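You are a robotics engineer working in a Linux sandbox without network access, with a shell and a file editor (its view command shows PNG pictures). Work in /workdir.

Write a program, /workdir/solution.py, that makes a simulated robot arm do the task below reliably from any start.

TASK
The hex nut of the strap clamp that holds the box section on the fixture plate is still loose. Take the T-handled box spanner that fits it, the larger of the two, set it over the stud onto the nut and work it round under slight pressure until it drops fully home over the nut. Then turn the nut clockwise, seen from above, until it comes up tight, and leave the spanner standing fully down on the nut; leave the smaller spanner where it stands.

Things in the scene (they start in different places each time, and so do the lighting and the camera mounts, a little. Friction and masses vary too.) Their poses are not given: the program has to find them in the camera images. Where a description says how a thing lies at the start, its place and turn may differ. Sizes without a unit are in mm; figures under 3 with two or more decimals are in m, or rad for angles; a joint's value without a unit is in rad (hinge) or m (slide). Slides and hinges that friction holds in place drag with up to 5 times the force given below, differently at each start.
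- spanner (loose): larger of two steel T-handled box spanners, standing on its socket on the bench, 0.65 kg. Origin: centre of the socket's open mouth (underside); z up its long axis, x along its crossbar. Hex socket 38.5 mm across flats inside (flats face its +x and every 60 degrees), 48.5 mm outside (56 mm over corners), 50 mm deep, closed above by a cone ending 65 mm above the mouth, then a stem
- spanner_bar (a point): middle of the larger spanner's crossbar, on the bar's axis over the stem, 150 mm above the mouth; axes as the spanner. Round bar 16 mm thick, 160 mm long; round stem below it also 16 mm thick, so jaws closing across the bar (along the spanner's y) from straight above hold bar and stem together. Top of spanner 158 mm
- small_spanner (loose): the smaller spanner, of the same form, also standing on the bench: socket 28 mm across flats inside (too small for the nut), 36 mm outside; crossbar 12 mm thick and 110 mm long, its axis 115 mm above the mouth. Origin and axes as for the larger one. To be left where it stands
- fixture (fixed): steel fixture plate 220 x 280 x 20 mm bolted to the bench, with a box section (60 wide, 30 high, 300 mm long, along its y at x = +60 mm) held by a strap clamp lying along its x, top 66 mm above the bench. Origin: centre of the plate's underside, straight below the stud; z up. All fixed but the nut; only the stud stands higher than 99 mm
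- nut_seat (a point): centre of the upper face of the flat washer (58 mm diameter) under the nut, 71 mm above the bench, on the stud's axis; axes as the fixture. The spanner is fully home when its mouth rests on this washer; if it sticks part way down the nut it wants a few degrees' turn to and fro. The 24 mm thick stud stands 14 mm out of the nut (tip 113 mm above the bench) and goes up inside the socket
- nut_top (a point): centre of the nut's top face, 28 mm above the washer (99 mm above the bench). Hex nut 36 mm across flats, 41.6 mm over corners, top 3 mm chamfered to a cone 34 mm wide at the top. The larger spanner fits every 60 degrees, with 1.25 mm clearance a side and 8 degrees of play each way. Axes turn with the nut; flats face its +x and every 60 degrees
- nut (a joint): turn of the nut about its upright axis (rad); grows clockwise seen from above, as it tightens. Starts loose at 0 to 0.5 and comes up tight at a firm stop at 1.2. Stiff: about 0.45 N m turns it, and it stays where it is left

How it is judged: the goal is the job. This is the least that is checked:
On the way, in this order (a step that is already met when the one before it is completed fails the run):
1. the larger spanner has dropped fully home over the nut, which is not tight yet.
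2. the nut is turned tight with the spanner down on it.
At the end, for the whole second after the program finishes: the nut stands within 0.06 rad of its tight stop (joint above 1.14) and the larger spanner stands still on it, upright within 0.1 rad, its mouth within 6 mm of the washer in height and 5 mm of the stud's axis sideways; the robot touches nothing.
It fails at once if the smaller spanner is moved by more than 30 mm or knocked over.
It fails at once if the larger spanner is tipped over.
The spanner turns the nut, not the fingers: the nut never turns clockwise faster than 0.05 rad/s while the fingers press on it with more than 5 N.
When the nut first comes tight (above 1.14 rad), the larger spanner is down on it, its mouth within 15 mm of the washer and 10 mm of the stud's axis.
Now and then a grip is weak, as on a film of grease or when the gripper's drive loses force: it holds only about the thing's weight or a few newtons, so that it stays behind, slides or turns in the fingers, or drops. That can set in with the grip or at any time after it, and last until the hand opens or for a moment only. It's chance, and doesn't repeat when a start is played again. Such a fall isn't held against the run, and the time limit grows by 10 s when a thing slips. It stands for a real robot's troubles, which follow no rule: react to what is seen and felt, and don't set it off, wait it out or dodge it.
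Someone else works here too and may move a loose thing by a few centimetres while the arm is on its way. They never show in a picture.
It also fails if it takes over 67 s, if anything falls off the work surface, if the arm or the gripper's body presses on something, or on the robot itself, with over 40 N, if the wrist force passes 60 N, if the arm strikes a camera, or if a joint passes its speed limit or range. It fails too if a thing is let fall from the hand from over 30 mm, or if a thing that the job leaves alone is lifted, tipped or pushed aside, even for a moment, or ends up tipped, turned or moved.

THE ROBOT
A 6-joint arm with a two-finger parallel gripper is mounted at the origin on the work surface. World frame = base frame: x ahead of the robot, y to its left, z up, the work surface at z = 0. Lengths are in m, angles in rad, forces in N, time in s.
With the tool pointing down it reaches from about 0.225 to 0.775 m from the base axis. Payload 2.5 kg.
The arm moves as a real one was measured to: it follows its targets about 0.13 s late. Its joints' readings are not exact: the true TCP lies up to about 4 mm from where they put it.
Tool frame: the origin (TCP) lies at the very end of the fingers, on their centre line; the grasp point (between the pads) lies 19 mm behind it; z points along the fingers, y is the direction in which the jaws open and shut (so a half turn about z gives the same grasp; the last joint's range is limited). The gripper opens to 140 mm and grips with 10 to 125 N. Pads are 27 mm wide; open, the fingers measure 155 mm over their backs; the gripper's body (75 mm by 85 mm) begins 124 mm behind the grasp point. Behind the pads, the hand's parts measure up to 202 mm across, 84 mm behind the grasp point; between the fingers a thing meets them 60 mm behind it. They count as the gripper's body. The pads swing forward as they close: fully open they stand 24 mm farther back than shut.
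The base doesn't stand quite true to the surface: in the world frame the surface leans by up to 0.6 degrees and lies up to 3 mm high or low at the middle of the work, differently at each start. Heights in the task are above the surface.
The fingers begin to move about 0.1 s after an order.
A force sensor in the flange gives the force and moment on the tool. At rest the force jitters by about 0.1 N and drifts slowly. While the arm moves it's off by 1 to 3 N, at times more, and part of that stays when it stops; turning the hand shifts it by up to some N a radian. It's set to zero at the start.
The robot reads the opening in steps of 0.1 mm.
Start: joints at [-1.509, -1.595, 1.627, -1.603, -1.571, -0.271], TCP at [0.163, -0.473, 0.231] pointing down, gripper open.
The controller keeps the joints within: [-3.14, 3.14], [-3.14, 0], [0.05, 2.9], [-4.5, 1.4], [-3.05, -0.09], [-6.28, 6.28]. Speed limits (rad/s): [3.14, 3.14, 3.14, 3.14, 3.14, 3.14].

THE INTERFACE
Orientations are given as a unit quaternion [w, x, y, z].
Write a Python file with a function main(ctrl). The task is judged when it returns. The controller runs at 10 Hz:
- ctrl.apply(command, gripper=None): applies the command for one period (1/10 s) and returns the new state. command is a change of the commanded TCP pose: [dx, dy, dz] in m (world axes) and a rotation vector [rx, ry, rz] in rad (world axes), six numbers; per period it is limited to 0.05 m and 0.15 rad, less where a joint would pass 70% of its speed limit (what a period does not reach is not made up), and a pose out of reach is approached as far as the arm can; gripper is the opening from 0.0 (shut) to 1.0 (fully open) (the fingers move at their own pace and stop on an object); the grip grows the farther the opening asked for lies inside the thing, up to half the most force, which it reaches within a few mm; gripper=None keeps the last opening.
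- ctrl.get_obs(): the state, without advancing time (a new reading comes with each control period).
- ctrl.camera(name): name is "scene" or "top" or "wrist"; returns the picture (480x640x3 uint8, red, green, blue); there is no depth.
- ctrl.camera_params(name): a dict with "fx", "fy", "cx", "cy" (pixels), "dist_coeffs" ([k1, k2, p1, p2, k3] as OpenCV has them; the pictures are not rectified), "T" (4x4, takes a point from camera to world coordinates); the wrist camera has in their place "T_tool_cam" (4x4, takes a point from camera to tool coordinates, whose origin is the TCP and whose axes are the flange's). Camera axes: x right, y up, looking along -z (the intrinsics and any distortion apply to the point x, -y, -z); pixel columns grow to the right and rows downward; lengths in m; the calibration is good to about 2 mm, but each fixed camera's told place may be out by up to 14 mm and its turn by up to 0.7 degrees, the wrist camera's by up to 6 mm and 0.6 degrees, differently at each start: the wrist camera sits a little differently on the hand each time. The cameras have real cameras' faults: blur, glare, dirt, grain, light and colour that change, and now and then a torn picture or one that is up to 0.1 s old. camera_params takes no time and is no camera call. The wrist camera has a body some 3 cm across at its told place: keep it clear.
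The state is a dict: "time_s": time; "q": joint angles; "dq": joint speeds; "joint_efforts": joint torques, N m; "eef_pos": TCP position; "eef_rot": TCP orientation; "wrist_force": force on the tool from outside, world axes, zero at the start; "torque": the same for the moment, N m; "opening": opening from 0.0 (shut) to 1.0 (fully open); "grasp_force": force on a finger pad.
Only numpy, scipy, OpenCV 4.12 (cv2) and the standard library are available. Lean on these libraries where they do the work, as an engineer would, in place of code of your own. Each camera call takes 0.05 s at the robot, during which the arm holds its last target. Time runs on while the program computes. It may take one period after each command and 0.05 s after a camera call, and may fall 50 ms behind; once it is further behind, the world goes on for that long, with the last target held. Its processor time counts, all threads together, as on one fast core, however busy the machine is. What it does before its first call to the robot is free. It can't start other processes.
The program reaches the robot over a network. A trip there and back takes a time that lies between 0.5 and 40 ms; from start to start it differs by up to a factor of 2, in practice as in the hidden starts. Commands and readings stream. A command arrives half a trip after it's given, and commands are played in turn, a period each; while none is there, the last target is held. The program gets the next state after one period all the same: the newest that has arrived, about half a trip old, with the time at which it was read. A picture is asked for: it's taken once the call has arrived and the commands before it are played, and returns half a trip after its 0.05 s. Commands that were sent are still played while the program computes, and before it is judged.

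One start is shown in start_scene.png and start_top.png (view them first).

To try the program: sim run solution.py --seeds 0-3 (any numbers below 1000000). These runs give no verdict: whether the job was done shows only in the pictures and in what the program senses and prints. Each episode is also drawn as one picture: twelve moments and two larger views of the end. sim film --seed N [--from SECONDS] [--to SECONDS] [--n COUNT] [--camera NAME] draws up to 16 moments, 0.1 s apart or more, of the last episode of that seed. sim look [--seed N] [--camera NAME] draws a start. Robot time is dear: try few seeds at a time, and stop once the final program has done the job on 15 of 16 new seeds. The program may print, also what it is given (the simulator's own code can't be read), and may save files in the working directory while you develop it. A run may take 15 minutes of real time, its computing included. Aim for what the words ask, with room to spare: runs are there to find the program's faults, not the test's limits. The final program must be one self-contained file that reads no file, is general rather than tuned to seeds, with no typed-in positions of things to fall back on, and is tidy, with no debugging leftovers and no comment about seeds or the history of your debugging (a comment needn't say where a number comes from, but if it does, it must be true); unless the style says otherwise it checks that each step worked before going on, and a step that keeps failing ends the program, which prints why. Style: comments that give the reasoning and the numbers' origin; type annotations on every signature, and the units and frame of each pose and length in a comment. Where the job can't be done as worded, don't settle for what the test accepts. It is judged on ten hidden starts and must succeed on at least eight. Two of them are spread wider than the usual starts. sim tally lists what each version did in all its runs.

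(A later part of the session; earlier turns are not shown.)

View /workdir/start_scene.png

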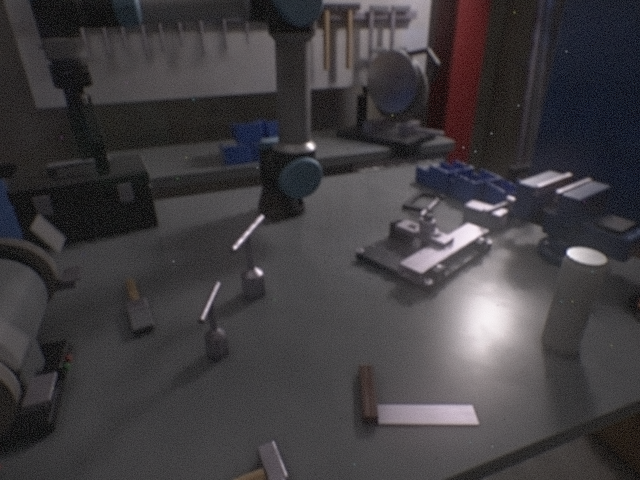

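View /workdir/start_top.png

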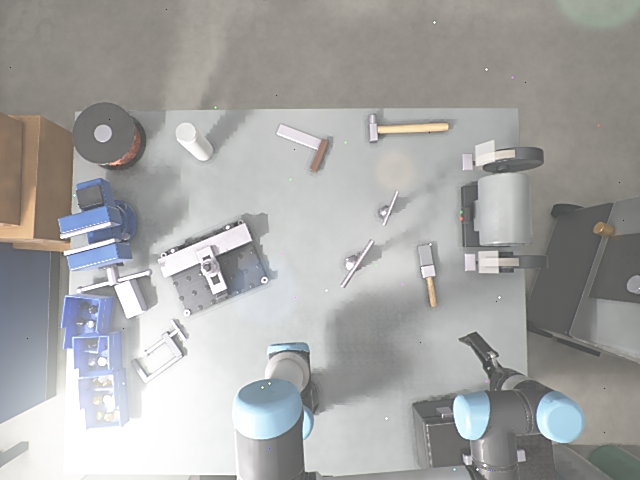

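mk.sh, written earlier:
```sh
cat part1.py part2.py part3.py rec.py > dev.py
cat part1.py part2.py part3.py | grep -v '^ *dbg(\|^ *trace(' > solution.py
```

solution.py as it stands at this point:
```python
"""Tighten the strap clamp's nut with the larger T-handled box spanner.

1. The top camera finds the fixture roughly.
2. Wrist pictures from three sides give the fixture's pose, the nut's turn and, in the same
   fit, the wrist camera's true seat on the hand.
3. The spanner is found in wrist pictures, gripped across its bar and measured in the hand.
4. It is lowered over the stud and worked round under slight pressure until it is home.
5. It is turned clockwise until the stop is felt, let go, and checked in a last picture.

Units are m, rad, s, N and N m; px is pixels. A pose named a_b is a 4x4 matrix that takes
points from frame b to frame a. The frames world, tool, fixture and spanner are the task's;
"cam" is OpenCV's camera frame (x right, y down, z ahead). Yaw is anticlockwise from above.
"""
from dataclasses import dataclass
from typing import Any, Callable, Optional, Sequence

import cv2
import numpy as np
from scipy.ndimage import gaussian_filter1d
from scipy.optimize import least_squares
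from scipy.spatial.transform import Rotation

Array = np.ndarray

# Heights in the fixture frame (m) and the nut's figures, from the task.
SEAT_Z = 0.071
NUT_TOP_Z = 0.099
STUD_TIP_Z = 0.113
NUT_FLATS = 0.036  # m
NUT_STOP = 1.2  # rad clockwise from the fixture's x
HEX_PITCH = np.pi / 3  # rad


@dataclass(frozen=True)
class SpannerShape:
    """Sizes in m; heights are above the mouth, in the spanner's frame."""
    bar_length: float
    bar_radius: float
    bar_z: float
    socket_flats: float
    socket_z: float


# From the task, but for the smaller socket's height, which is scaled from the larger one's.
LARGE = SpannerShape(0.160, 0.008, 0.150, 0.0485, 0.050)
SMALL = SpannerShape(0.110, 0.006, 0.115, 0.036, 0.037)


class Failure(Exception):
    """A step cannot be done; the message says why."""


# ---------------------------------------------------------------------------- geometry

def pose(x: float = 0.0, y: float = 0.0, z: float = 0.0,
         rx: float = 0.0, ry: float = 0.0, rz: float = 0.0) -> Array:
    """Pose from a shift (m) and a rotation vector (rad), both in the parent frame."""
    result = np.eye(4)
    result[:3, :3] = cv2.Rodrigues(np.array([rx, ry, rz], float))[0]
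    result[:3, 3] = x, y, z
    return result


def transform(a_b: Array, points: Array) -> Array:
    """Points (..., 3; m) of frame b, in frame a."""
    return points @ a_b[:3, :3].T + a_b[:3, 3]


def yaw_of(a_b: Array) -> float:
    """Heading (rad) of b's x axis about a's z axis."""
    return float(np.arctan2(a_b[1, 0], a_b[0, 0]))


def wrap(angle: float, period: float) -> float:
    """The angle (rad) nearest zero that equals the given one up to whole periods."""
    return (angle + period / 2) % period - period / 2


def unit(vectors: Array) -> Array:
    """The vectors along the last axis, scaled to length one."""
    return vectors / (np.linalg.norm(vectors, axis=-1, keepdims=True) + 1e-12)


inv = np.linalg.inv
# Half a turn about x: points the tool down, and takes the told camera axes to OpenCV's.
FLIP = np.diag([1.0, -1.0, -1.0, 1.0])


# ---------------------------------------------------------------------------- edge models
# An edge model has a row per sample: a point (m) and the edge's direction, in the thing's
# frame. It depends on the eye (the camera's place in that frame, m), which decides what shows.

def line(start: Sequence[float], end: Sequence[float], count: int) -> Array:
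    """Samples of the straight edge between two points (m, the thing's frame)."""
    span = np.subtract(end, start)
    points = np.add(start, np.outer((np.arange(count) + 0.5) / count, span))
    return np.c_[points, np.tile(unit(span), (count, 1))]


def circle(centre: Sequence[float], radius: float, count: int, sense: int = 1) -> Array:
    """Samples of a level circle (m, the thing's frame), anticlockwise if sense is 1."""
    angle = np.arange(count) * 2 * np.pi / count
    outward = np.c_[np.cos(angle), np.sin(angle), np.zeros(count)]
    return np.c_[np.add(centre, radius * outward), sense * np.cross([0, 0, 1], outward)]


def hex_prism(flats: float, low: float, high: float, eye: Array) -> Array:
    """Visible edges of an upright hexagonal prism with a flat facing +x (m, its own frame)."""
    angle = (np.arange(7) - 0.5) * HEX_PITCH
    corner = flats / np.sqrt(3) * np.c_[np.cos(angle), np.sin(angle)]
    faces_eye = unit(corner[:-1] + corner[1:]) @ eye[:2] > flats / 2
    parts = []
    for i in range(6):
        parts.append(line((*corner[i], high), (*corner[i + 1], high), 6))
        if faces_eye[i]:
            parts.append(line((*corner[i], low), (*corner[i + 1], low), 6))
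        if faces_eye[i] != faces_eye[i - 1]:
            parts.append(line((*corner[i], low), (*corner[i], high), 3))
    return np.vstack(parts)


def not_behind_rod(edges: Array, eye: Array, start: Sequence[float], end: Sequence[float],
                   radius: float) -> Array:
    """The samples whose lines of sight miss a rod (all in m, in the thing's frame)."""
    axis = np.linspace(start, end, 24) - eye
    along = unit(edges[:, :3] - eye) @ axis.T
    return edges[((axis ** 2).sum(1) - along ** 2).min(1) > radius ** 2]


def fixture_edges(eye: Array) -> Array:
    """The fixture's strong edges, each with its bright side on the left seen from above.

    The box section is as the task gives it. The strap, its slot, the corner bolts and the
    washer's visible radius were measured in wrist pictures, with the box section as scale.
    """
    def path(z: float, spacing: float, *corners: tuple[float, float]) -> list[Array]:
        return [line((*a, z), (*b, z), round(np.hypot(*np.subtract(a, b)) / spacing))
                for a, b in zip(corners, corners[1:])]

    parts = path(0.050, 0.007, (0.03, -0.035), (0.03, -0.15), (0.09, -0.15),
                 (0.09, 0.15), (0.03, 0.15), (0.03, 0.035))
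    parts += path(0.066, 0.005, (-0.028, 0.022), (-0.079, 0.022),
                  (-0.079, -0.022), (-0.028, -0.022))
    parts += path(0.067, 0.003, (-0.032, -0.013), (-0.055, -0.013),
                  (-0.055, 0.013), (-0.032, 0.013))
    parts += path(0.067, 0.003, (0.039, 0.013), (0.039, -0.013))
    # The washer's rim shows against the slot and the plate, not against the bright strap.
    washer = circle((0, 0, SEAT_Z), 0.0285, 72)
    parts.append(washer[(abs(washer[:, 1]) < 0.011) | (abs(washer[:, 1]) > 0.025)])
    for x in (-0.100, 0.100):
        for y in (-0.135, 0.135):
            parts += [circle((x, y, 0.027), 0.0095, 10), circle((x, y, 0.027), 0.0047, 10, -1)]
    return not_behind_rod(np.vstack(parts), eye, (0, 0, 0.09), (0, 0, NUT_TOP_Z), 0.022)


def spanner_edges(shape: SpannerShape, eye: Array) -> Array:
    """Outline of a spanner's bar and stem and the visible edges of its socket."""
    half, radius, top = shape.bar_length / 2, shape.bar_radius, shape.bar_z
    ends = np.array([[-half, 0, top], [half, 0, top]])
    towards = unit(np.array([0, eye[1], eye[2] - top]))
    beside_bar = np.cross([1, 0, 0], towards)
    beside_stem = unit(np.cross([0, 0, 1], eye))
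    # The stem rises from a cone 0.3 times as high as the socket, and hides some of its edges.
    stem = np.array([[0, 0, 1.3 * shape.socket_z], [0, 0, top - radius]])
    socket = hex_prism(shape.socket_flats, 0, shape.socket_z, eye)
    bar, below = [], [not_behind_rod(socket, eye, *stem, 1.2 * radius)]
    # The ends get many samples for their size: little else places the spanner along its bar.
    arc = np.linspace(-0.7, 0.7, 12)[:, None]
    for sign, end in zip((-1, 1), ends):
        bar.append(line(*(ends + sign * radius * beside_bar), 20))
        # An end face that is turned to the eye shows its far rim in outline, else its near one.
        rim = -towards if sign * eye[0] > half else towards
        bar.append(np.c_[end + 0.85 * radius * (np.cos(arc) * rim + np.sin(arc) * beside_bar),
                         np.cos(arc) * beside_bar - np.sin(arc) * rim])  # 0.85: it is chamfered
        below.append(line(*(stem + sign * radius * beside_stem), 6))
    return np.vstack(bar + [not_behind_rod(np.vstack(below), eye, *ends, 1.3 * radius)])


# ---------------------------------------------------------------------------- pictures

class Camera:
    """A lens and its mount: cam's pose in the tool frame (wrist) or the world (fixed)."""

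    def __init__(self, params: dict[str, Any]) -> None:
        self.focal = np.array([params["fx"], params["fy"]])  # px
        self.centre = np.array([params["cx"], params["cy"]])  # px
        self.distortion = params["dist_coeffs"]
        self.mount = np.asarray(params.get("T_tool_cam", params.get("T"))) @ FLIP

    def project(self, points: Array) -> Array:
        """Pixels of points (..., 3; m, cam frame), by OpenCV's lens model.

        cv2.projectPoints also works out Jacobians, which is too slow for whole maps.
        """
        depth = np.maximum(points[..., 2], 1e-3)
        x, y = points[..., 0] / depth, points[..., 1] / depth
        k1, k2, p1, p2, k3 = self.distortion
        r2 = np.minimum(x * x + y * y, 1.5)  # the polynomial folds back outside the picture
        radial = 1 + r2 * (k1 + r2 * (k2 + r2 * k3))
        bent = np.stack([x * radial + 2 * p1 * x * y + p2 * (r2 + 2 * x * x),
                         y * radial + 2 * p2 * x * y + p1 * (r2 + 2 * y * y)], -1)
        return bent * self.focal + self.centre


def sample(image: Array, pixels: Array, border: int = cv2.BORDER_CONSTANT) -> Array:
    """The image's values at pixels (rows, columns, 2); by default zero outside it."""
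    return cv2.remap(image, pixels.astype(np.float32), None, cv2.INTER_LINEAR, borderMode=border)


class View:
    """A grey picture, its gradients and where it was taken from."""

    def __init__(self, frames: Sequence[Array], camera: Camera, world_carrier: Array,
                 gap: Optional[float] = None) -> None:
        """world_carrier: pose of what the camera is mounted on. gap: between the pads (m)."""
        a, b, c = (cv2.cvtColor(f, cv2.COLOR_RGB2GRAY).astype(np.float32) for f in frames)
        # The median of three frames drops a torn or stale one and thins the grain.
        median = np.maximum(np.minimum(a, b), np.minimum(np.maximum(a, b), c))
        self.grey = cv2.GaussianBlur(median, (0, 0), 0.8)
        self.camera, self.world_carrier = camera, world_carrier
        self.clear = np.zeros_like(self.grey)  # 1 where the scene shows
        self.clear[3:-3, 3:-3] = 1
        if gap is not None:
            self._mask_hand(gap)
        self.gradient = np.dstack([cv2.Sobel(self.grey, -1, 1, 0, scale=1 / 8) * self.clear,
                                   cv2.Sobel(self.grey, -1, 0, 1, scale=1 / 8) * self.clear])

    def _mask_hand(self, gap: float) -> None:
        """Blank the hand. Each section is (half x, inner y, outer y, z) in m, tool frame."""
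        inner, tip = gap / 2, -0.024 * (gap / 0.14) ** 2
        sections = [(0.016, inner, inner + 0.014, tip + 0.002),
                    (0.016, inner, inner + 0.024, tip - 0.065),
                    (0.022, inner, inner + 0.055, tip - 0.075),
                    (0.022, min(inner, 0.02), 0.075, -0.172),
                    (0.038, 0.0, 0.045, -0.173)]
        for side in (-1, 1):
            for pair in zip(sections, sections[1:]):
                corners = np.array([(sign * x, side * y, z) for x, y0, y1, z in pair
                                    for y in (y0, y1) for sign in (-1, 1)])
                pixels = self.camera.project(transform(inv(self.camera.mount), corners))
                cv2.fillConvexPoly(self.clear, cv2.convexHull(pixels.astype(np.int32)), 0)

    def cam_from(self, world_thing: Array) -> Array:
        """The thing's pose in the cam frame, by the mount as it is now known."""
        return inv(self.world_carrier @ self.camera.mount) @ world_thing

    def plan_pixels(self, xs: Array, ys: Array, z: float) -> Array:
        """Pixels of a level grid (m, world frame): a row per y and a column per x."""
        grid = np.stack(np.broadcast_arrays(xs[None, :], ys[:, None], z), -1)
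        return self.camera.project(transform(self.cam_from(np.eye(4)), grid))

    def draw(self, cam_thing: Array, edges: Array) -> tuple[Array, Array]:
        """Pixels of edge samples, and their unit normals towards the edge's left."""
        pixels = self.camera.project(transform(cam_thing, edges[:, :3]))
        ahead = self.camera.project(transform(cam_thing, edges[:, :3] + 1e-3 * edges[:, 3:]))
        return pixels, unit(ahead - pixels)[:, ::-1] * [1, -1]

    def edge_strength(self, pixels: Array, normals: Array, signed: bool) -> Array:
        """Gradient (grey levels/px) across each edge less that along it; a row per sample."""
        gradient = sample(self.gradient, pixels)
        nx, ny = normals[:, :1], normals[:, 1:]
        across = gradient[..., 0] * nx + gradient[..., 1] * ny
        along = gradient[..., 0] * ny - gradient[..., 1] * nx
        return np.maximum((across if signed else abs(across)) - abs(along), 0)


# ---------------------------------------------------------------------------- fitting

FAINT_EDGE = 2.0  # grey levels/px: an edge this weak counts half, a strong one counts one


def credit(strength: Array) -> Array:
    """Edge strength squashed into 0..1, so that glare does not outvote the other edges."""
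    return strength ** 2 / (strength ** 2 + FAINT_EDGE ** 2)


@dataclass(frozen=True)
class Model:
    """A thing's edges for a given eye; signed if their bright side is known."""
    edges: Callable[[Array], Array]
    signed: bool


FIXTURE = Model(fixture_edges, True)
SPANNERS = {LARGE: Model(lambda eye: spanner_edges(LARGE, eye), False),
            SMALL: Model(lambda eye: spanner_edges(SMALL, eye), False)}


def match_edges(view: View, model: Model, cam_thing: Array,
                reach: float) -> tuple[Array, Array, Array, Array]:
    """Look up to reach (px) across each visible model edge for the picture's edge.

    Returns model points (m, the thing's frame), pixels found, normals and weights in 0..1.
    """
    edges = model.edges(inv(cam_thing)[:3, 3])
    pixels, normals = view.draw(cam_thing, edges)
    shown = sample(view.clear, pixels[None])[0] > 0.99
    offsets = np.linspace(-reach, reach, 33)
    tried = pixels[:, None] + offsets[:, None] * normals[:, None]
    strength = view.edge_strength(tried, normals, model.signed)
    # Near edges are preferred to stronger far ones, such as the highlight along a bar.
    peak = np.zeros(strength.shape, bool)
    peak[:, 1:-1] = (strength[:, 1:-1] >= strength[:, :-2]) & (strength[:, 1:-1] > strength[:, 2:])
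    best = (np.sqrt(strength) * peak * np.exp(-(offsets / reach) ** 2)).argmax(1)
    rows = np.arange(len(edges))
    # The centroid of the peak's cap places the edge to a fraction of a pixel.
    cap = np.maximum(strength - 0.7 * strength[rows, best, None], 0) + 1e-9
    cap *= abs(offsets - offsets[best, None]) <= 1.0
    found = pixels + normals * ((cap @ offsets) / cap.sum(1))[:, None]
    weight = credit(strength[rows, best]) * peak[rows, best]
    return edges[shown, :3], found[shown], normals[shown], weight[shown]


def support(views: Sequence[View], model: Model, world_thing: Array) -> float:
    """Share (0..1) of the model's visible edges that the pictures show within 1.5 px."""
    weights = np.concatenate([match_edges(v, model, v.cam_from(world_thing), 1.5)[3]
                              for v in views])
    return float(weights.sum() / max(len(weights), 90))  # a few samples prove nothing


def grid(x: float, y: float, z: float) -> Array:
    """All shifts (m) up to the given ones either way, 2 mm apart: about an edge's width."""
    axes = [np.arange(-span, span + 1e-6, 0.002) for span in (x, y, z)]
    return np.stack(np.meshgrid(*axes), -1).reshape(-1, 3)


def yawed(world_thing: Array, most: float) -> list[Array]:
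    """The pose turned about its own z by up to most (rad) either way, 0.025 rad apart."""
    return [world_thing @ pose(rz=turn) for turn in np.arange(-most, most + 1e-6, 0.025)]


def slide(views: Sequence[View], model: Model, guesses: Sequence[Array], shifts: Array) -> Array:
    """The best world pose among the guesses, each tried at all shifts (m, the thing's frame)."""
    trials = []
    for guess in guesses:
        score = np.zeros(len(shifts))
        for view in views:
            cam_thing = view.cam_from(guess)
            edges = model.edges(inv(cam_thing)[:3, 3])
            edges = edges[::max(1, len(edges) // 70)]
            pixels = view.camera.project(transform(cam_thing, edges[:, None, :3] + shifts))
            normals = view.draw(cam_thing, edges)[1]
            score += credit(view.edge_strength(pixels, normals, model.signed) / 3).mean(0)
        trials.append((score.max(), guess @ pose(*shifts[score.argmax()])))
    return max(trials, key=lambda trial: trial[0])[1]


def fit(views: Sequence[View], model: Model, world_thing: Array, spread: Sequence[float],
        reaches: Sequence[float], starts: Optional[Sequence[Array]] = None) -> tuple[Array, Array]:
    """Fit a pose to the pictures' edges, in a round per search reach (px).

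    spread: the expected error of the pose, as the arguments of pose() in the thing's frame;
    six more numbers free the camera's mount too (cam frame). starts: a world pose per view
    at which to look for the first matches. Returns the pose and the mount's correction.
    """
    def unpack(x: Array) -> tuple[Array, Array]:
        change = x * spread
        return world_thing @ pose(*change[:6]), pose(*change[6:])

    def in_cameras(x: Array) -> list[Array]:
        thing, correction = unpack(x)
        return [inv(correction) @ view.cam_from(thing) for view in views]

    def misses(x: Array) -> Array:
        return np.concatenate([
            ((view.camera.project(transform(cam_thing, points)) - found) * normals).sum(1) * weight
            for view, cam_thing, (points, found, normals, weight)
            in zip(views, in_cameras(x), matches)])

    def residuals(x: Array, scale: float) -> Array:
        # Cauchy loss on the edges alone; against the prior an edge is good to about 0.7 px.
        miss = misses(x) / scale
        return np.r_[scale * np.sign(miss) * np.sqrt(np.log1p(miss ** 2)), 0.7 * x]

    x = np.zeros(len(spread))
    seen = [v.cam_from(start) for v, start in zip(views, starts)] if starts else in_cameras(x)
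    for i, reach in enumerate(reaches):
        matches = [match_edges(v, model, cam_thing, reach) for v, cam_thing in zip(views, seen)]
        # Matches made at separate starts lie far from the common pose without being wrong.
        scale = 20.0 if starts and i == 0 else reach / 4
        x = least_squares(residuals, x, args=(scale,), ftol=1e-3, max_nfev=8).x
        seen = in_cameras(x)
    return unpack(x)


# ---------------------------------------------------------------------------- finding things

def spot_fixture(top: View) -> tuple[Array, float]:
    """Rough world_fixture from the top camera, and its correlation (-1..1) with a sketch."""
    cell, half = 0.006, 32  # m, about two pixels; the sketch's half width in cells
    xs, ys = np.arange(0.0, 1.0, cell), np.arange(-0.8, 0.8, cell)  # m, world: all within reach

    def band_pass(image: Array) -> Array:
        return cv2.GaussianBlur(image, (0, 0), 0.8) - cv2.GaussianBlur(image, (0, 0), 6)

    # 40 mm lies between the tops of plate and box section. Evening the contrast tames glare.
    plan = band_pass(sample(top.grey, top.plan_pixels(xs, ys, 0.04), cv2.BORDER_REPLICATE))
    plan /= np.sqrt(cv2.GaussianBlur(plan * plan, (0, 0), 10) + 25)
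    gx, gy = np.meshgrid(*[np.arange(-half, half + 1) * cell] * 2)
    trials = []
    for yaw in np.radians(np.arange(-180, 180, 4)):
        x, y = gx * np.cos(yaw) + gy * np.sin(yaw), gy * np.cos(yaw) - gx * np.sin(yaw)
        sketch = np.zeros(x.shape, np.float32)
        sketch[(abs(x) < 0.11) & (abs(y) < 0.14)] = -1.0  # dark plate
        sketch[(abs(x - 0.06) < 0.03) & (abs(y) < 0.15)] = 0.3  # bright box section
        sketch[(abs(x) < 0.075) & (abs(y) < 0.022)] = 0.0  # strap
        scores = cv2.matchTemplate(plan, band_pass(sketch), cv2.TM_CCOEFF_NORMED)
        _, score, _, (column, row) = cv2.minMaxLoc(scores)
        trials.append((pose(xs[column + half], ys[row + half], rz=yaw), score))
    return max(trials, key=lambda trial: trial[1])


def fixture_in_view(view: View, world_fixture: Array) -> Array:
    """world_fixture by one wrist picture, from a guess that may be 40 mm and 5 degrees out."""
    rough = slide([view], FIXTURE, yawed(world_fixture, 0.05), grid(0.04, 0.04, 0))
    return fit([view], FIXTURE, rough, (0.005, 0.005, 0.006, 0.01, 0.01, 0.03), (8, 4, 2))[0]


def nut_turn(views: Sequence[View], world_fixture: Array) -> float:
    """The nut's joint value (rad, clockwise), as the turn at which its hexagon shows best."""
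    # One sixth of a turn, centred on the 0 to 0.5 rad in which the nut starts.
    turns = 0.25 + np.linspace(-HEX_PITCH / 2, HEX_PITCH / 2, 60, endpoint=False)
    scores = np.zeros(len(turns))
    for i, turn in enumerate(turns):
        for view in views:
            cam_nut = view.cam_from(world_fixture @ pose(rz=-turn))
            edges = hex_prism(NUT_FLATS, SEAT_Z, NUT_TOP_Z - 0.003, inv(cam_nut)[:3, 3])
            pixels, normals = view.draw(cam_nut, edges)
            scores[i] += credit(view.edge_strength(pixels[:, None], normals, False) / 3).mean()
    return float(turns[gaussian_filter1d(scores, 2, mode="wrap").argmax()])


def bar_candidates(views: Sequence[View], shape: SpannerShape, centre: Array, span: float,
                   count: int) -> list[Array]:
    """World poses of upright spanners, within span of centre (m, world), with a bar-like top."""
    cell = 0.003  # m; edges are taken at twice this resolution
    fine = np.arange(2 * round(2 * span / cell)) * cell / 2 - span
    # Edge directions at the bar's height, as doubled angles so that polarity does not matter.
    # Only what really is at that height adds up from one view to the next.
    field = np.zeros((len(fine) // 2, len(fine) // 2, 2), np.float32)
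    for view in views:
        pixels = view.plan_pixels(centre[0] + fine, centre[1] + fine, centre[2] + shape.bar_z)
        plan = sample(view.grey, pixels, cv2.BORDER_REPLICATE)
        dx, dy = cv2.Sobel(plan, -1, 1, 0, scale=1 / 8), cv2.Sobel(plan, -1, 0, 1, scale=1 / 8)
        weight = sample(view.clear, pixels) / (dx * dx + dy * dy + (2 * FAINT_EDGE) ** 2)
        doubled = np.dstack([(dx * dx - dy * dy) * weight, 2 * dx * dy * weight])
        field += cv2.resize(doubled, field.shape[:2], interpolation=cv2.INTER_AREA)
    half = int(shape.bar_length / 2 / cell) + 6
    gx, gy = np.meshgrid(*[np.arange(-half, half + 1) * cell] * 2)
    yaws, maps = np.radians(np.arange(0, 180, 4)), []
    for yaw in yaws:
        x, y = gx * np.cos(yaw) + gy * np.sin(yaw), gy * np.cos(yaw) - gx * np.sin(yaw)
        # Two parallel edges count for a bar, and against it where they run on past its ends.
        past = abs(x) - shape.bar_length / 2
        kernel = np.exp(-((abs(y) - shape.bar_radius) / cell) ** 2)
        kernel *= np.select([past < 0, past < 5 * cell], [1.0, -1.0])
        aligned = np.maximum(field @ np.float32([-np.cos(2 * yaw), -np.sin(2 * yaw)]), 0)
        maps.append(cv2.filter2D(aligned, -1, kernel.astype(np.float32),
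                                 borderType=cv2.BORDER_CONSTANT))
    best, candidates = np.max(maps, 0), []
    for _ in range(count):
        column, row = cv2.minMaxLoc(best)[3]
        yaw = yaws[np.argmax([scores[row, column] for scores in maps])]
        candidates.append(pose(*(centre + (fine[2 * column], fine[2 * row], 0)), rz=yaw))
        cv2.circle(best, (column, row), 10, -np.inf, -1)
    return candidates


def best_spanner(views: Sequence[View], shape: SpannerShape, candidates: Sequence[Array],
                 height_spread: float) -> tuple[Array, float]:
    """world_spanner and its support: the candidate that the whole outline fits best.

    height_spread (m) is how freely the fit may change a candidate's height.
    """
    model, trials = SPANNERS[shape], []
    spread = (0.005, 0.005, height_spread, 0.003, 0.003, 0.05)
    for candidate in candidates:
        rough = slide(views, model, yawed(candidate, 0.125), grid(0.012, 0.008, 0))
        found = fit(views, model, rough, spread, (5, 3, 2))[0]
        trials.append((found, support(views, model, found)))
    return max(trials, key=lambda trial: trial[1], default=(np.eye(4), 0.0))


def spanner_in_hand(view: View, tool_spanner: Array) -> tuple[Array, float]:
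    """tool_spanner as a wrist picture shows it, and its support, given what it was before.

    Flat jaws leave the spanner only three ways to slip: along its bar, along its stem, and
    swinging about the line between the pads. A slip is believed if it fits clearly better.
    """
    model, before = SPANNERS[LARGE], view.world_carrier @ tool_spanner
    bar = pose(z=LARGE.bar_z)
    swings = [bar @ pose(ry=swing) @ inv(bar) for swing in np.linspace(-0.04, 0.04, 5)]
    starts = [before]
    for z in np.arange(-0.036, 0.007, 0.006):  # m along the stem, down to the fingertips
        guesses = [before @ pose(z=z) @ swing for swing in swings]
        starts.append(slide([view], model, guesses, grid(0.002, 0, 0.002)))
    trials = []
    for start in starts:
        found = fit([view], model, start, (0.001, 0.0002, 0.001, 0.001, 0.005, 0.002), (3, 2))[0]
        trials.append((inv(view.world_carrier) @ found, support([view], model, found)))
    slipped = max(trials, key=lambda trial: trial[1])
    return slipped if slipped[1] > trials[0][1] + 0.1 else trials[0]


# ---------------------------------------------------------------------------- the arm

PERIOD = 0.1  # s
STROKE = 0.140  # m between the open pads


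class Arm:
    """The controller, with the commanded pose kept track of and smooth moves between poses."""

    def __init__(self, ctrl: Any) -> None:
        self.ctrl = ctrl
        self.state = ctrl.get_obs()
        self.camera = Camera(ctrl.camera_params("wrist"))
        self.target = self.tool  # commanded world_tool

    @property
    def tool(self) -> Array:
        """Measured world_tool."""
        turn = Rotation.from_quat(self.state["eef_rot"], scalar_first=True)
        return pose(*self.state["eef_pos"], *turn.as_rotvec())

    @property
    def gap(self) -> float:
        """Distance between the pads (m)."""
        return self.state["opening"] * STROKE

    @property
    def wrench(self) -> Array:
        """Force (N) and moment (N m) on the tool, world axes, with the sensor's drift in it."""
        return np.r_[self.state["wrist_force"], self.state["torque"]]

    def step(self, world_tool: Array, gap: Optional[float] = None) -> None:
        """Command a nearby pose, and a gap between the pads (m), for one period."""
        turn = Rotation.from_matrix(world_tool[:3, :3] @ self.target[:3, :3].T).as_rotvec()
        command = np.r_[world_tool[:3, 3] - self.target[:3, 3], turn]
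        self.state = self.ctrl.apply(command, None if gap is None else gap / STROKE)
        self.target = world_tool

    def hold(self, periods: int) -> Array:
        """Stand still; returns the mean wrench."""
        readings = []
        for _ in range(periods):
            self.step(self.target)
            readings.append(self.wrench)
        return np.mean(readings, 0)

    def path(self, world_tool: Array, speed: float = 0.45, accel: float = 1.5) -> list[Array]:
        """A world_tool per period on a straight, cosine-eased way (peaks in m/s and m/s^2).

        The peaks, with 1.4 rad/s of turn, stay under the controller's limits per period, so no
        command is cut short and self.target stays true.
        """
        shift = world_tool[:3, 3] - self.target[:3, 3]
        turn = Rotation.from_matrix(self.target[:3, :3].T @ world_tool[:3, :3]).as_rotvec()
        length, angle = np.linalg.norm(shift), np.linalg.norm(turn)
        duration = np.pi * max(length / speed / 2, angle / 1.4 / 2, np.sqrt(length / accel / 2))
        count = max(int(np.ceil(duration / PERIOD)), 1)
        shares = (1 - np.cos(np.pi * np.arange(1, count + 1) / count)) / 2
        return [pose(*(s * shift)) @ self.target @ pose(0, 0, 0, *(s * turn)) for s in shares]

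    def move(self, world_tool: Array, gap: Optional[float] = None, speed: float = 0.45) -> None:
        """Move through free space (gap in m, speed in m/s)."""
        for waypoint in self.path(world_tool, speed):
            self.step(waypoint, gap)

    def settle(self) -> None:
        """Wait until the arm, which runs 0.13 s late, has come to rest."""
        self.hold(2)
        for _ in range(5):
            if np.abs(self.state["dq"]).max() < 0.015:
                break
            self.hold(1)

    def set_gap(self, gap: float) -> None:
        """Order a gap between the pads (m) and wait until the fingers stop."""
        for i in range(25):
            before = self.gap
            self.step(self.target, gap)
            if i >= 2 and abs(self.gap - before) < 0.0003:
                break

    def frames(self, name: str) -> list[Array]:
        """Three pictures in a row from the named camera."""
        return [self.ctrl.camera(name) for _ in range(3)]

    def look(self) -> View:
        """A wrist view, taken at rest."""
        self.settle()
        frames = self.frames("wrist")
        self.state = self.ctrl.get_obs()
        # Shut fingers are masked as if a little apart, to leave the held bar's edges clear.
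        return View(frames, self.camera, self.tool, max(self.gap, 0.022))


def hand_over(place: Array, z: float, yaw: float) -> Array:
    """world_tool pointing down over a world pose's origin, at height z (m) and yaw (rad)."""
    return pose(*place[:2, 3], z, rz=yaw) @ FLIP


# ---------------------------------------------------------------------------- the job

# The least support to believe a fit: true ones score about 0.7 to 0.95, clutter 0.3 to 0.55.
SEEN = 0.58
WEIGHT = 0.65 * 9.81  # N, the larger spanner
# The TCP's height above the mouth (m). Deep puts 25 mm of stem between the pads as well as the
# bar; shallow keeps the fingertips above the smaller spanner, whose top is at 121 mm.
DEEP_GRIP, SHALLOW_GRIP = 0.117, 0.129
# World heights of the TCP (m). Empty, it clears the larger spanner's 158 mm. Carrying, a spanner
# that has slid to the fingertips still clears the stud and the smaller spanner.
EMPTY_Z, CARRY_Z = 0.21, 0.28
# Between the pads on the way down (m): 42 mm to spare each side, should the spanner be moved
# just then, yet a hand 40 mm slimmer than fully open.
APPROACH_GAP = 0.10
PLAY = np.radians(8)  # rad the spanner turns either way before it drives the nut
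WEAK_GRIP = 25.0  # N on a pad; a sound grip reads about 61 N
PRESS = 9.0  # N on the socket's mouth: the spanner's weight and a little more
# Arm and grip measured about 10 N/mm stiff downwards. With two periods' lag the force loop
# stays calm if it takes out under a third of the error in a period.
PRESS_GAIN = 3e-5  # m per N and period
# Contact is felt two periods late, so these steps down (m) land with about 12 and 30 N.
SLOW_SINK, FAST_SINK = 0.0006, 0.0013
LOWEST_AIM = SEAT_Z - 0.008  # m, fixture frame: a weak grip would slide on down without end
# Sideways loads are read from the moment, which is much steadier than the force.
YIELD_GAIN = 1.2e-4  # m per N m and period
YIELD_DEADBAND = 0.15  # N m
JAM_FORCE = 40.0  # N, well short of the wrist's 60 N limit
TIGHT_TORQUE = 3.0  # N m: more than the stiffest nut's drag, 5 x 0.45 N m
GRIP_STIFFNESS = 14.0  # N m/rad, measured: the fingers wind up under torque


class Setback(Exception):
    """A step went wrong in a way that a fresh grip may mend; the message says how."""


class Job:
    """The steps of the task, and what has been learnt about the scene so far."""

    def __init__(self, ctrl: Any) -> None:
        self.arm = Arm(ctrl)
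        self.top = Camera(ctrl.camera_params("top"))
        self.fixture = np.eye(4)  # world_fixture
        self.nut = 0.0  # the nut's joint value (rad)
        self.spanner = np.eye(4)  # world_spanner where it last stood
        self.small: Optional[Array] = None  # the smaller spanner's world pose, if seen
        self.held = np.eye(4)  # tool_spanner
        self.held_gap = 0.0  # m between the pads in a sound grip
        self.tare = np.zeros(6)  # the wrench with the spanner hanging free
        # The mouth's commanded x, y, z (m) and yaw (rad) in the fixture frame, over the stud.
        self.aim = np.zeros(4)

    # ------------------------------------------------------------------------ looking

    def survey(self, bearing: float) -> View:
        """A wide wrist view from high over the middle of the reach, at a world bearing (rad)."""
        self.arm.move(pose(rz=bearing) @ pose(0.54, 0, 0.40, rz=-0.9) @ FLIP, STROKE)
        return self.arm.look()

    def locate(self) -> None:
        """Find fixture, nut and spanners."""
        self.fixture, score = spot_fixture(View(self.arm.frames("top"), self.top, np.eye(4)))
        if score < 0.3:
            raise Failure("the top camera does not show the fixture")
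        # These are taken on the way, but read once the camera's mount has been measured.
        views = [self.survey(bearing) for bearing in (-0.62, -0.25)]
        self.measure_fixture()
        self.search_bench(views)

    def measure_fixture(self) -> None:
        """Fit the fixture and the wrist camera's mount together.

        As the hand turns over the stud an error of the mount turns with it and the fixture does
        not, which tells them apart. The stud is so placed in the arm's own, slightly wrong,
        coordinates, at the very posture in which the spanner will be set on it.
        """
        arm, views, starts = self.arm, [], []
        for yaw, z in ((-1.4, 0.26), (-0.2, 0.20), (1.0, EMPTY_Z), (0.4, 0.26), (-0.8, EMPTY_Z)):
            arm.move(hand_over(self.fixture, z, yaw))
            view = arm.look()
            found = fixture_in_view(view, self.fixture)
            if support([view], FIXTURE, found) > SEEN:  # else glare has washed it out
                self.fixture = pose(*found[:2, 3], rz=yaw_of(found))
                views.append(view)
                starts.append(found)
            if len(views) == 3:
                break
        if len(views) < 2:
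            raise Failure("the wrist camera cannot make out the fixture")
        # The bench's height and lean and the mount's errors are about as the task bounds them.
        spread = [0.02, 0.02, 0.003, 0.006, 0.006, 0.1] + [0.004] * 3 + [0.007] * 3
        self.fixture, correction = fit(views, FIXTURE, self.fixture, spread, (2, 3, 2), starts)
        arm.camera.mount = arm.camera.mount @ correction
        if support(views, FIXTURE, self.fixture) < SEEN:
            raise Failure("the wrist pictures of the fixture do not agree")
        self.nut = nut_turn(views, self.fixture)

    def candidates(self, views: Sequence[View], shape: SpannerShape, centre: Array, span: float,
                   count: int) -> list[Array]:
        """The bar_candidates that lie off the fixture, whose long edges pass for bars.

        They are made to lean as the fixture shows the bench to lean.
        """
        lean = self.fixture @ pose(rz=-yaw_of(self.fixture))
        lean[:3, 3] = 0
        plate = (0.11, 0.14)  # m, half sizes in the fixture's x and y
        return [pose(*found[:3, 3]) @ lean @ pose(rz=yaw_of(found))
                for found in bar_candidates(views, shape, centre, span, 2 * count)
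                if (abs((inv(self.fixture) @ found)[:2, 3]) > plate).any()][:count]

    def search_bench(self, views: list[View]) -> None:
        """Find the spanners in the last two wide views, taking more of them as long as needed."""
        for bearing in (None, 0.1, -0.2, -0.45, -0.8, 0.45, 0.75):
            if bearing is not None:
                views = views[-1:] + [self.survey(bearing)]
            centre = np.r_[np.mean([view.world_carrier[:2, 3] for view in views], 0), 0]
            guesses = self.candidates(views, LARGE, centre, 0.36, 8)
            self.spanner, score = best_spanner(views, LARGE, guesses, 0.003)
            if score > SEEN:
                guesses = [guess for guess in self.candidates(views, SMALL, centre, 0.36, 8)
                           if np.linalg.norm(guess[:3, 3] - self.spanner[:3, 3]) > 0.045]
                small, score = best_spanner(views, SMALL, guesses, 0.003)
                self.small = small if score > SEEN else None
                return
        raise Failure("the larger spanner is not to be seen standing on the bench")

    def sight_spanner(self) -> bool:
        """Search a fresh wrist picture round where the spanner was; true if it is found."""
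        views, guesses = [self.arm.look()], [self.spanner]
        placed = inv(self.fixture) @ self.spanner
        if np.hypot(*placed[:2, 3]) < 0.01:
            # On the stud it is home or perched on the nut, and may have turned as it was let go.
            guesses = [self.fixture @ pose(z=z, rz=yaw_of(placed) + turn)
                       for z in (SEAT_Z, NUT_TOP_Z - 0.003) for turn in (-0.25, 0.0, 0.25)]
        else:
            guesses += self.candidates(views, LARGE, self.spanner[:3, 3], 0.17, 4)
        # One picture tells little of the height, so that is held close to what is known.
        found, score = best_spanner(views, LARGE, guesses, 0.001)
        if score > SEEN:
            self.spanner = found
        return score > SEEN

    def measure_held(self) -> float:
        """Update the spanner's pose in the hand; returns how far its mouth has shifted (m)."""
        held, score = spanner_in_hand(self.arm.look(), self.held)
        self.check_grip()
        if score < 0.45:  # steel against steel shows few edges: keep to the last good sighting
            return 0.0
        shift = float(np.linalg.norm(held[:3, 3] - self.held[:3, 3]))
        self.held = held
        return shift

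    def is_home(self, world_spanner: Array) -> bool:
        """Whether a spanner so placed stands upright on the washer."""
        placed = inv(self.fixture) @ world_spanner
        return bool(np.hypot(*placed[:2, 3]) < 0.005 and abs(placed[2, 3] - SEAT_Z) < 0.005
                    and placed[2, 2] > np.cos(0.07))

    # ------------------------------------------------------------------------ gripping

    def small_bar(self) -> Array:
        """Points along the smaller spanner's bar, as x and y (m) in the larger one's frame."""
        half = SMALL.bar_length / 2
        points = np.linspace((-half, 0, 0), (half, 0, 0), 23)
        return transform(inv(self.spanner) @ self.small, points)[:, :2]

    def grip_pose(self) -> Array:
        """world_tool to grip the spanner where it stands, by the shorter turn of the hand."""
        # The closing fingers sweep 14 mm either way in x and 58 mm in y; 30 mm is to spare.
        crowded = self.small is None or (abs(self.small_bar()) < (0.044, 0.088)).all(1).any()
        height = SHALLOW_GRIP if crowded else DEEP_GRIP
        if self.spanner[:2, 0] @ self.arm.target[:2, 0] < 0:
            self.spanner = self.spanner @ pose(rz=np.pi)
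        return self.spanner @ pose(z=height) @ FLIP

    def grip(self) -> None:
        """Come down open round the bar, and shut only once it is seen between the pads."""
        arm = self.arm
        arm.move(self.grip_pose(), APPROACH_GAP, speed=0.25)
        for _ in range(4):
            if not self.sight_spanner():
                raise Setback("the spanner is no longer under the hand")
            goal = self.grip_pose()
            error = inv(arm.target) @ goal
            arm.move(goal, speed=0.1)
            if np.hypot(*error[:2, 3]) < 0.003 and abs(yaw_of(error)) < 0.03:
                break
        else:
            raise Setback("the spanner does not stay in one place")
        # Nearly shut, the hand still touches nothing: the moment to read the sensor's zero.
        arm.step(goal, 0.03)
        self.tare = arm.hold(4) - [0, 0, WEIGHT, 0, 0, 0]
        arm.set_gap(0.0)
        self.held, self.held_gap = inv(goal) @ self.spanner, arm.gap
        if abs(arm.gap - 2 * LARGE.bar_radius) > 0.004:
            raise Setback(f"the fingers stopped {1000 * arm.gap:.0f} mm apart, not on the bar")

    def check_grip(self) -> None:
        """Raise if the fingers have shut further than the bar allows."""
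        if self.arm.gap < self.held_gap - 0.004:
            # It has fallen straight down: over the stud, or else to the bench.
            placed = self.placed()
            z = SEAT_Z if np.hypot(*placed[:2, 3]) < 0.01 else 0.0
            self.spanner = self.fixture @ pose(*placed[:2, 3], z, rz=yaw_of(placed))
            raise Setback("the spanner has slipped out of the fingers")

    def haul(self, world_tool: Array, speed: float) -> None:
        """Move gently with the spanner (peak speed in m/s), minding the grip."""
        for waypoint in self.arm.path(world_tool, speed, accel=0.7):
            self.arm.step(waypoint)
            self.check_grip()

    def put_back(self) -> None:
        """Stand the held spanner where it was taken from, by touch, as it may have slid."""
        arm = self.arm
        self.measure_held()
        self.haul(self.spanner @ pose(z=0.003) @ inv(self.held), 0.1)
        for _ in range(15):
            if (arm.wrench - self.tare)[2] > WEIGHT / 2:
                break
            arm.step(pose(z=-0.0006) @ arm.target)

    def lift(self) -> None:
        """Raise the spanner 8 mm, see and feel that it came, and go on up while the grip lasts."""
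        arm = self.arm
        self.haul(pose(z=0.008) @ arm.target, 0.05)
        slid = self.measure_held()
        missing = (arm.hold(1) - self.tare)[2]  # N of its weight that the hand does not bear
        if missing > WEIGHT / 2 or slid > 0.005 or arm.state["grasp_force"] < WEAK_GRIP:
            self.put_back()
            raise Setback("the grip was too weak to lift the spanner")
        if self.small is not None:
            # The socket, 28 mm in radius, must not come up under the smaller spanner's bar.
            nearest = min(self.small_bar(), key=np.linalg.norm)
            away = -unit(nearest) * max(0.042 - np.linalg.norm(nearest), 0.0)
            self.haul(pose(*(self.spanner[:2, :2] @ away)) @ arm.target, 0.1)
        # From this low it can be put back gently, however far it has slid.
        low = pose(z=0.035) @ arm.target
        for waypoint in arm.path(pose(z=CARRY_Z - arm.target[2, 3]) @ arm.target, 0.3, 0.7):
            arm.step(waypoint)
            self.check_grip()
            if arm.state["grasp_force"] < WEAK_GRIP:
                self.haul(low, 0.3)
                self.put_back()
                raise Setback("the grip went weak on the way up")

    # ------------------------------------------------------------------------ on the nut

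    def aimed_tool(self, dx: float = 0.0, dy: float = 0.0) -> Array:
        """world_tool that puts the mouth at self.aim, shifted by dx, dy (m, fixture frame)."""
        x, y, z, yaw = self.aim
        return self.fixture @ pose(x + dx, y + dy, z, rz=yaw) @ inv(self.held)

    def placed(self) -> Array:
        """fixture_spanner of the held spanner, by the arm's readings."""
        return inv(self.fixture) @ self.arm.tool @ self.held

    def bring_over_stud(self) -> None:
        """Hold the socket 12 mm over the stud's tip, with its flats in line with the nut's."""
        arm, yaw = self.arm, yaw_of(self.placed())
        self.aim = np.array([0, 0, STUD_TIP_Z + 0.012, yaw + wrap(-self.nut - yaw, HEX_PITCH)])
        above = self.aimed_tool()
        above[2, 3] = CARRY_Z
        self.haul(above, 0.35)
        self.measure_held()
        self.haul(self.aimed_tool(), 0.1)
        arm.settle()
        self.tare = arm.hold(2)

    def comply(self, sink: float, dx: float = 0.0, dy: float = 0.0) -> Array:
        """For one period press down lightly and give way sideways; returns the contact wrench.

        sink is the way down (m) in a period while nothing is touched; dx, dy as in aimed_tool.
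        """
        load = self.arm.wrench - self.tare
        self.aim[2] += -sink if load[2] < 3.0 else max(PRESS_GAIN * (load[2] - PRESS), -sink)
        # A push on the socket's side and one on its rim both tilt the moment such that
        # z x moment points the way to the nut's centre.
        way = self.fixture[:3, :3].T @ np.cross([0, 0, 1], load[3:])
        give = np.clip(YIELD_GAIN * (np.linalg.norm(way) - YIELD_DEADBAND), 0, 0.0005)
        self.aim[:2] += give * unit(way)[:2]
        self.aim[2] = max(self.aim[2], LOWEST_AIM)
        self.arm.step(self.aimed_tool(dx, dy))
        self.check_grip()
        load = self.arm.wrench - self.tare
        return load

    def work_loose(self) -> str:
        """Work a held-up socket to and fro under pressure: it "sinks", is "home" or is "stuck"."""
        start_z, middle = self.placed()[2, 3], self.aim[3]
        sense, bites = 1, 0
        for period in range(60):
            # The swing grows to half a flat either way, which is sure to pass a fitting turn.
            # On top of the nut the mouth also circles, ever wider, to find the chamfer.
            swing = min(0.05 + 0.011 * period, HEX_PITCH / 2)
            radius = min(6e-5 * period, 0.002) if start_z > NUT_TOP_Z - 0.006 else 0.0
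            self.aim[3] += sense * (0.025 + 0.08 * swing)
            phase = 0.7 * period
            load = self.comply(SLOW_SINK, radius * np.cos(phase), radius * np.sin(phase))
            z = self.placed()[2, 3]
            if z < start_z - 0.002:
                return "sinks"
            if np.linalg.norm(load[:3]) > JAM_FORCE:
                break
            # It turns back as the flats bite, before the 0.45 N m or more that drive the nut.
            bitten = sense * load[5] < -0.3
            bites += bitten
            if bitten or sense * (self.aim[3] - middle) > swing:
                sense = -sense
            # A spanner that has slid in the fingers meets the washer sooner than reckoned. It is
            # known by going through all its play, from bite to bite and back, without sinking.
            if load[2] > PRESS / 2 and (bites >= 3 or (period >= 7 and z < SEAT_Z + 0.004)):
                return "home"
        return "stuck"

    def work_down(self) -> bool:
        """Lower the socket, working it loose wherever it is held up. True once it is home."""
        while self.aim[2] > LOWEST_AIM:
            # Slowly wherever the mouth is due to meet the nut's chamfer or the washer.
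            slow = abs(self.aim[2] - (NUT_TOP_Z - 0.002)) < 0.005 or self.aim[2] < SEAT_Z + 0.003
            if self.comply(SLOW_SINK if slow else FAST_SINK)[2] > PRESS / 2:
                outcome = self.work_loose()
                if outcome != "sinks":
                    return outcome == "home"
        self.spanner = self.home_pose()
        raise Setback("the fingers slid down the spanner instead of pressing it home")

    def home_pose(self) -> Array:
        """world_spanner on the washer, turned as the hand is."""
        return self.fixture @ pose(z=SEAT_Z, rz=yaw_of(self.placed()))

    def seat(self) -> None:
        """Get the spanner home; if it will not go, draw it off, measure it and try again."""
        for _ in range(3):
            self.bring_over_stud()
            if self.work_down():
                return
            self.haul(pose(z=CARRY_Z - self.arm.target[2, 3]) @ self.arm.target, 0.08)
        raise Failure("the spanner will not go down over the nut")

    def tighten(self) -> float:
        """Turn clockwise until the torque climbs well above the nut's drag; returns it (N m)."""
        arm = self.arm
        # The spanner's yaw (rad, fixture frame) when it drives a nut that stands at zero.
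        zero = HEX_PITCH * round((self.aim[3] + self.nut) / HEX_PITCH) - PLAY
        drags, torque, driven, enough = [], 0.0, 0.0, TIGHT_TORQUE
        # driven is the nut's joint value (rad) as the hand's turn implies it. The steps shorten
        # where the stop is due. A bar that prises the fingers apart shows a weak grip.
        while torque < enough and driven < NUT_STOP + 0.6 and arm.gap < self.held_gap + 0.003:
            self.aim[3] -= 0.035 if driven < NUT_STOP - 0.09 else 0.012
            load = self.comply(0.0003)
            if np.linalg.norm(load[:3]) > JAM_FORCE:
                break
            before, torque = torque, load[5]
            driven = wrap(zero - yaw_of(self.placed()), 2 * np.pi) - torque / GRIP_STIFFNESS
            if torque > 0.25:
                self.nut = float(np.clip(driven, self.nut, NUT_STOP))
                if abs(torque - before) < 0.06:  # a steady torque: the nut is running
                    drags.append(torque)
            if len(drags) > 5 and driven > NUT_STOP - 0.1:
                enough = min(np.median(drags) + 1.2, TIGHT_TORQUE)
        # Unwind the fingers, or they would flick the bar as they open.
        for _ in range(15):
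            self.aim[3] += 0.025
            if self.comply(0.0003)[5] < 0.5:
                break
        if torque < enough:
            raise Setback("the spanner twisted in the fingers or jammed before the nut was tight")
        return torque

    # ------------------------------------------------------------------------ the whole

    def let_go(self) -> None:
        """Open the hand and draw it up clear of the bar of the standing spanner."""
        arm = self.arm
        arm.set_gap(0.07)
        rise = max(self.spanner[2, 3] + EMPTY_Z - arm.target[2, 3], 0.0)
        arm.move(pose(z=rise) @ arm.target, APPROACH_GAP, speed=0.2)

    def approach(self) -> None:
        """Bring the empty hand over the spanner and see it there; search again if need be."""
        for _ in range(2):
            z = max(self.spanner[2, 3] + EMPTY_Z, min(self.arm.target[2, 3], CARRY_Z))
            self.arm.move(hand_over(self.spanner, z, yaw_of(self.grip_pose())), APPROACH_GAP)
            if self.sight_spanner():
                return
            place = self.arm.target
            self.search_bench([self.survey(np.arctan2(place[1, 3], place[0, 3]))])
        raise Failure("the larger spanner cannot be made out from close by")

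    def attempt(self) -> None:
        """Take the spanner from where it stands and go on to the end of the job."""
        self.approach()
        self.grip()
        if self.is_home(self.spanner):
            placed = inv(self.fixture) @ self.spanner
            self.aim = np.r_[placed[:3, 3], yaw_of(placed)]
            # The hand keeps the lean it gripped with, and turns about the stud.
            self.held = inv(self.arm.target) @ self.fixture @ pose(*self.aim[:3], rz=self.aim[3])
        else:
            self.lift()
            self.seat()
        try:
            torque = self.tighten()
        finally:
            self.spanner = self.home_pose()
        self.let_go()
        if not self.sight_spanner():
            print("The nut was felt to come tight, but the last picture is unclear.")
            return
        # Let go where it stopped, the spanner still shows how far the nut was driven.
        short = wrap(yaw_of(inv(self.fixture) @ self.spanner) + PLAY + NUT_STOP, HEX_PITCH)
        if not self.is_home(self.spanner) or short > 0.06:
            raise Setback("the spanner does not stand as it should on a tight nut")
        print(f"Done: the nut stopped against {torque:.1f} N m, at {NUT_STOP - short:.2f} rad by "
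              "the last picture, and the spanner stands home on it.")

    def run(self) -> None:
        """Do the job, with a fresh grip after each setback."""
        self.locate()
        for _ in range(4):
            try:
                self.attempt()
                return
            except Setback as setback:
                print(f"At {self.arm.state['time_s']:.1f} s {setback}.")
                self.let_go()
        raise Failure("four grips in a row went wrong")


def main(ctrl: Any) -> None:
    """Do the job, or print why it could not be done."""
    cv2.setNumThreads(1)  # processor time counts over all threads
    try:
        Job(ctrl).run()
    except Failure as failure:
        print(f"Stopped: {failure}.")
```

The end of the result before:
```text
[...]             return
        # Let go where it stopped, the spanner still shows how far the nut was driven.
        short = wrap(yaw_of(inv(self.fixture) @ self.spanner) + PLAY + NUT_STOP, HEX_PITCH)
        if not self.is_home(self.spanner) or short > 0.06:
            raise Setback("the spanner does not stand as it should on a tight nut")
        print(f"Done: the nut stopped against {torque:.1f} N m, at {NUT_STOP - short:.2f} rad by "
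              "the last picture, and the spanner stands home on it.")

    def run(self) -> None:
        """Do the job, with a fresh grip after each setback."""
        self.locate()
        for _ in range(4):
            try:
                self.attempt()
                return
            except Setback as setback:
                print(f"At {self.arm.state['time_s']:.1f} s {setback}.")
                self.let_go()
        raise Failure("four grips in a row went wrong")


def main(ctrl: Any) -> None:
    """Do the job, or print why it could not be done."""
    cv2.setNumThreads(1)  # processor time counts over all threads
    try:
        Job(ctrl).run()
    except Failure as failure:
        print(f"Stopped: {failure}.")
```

```bash
cd /workdir; python3 - <<'E'
s=open('part1.py').read()
s=s.replace("key=lambda trial: trial[0]","key=itemgetter(0)").replace("key=lambda trial: trial[1]","key=itemgetter(1)")
s=s.replace("from typing import","from functools import partial\nfrom operator import itemgetter\nfrom typing import")
s=s.replace('''{LARGE: Model(lambda eye: spanner_edges(LARGE, eye), False),
            SMALL: Model(lambda eye: spanner_edges(SMALL, eye), False)}''','{shape: Model(partial(spanner_edges, shape), False) for shape in (LARGE, SMALL)}')
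open('part1.py','w').write(s)
s=open('part2.py').read()
s=s.replace('''stay under the controller's limits per period, so no
        command is cut short and self.target stays true.''','''stay under the controller's limits per period.''')
s=s.replace('''                break
            self.hold(1)
''','''                break
            self.hold(1)
        # A command cut short at a joint's speed limit is not made up: go on from where it ended.
        miss = inv(self.target) @ self.tool
        if np.linalg.norm(miss[:3, 3]) > 0.002 or abs(yaw_of(miss)) > 0.02:
            self.target = self.tool
''')
open('part2.py','w').write(s)
s=open('part3.py').read()
s=s.replace('''        load = self.arm.wrench - self.tare
        trace(self, load)
        return load''','''        trace(self, self.arm.wrench - self.tare)
        return self.arm.wrench - self.tare''')
s=s.replace("        for yaw, z in ((-1.4","        # The hand's yaw (rad) and height (m) in the world; the last two are spares.\n        for yaw, z in ((-1.4")
s=s.replace("                guesses = [guess for guess","                # Part of the larger bar passes for the smaller; sockets can't stand within 45 mm.\n                guesses = [guess for guess").replace("within 45 mm","within 42 mm").replace("[:3, 3]) > 0.045]","[:3, 3]) > 0.042]")
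s=s.replace("        self.arm.move(pose(rz=bearing)","        # 0.54 m out and 0.40 m up; the yaw lays the picture's long side roughly along world x.\n        self.arm.move(pose(rz=bearing)")
open('part3.py','w').write(s)
E
bash mk.sh; awk 'length>100{print FILENAME":"NR}' solution.py; grep -n 'lambda\|dbg\|trace\|six(' solution.py; sim run solution.py --seeds 200-207
```

```text
seed 200: ran (32.98 s, 2.33 s of it while the program computed)
  peaks (forces smoothed over 0.04 s; joint_speed as a share of its limit): {'wrist_N': 7.59, 'joint_speed': 0.57}
  printed:
    Done: the nut stopped against 2.3 N m, at 1.19 rad by the last picture, and the spanner stands home on it.
seed 201: ran (35.25 s, 2.33 s of it while the program computed)
  peaks (forces smoothed over 0.04 s; joint_speed as a share of its limit): {'wrist_N': 8.3, 'joint_speed': 0.42}
  printed:
    Done: the nut stopped against 2.2 N m, at 1.20 rad by the last picture, and the spanner stands home on it.
seed 202: ran (35.73 s, 2.42 s of it while the program computed)
  peaks (forces smoothed over 0.04 s; joint_speed as a share of its limit): {'wrist_N': 10.16, 'joint_speed': 0.42}
  printed:
    Done: the nut stopped against 2.4 N m, at 1.20 rad by the last picture, and the spanner stands home on it.
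seed 203: ran (34.25 s, 2.5 s of it while the program computed)
  peaks (forces smoothed over 0.04 s; joint_speed as a share of its limit): {'wrist_N': 6.63, 'joint_speed': 0.44}; upsets: ['spanner was moved 23 mm at 12.3 s']
  printed:
    Done: the nut stopped against 2.4 N m, at 1.20 rad by the last picture, and the spanner stands home on it.
seed 204: ran (35.02 s, 2.34 s of it while the program computed)
  peaks (forces smoothed over 0.04 s; joint_speed as a share of its limit): {'wrist_N': 6.7, 'joint_speed': 0.42}
  printed:
    Done: the nut stopped against 2.4 N m, at 1.20 rad by the last picture, and the spanner stands home on it.
seed 205: ran (50.85 s, 3.38 s of it while the program computed)
  peaks (forces smoothed over 0.04 s; joint_speed as a share of its limit): {'wrist_N': 8.61, 'joint_speed': 0.43}; upsets: ['spanner was moved 21 mm at 12.0 s']
  printed:
    At 18.6 s the grip was too weak to lift the spanner.
    At 26.2 s the grip was too weak to lift the spanner.
    Done: the nut stopped against 2.4 N m, at 1.19 rad by the last picture, and the spanner stands home on it.
seed 206: ran (37.01 s, 2.27 s of it while the program computed)
  peaks (forces smoothed over 0.04 s; joint_speed as a share of its limit): {'wrist_N': 8.4, 'joint_speed': 0.61}; upsets: ['spanner was moved 22 mm at 13.1 s']
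  printed:
    Done: the nut stopped against 2.4 N m, at 1.20 rad by the last picture, and the spanner stands home on it.
seed 207: ran (34.27 s, 2.35 s of it while the program computed)
  peaks (forces smoothed over 0.04 s; joint_speed as a share of its limit): {'wrist_N': 7.3, 'joint_speed': 0.42}; upsets: ['spanner was moved 16 mm at 11.2 s']
  printed:
    Done: the nut stopped against 2.2 N m, at 1.19 rad by the last picture, and the spanner stands home on it.
seed 200 drawn, picture: /workdir/pics/film_32_200.png
seed 201 drawn, picture: /workdir/pics/film_32_201.png
seed 202 drawn, picture: /workdir/pics/film_32_202.png
seed 203 drawn, picture: /workdir/pics/film_32_203.png
seed 204 drawn, picture: /workdir/pics/film_32_204.png
seed 205 drawn, picture: /workdir/pics/film_32_205.png
seed 206 drawn, picture: /workdir/pics/film_32_206.png
seed 207 drawn, picture: /workdir/pics/film_32_207.png
8 run
```

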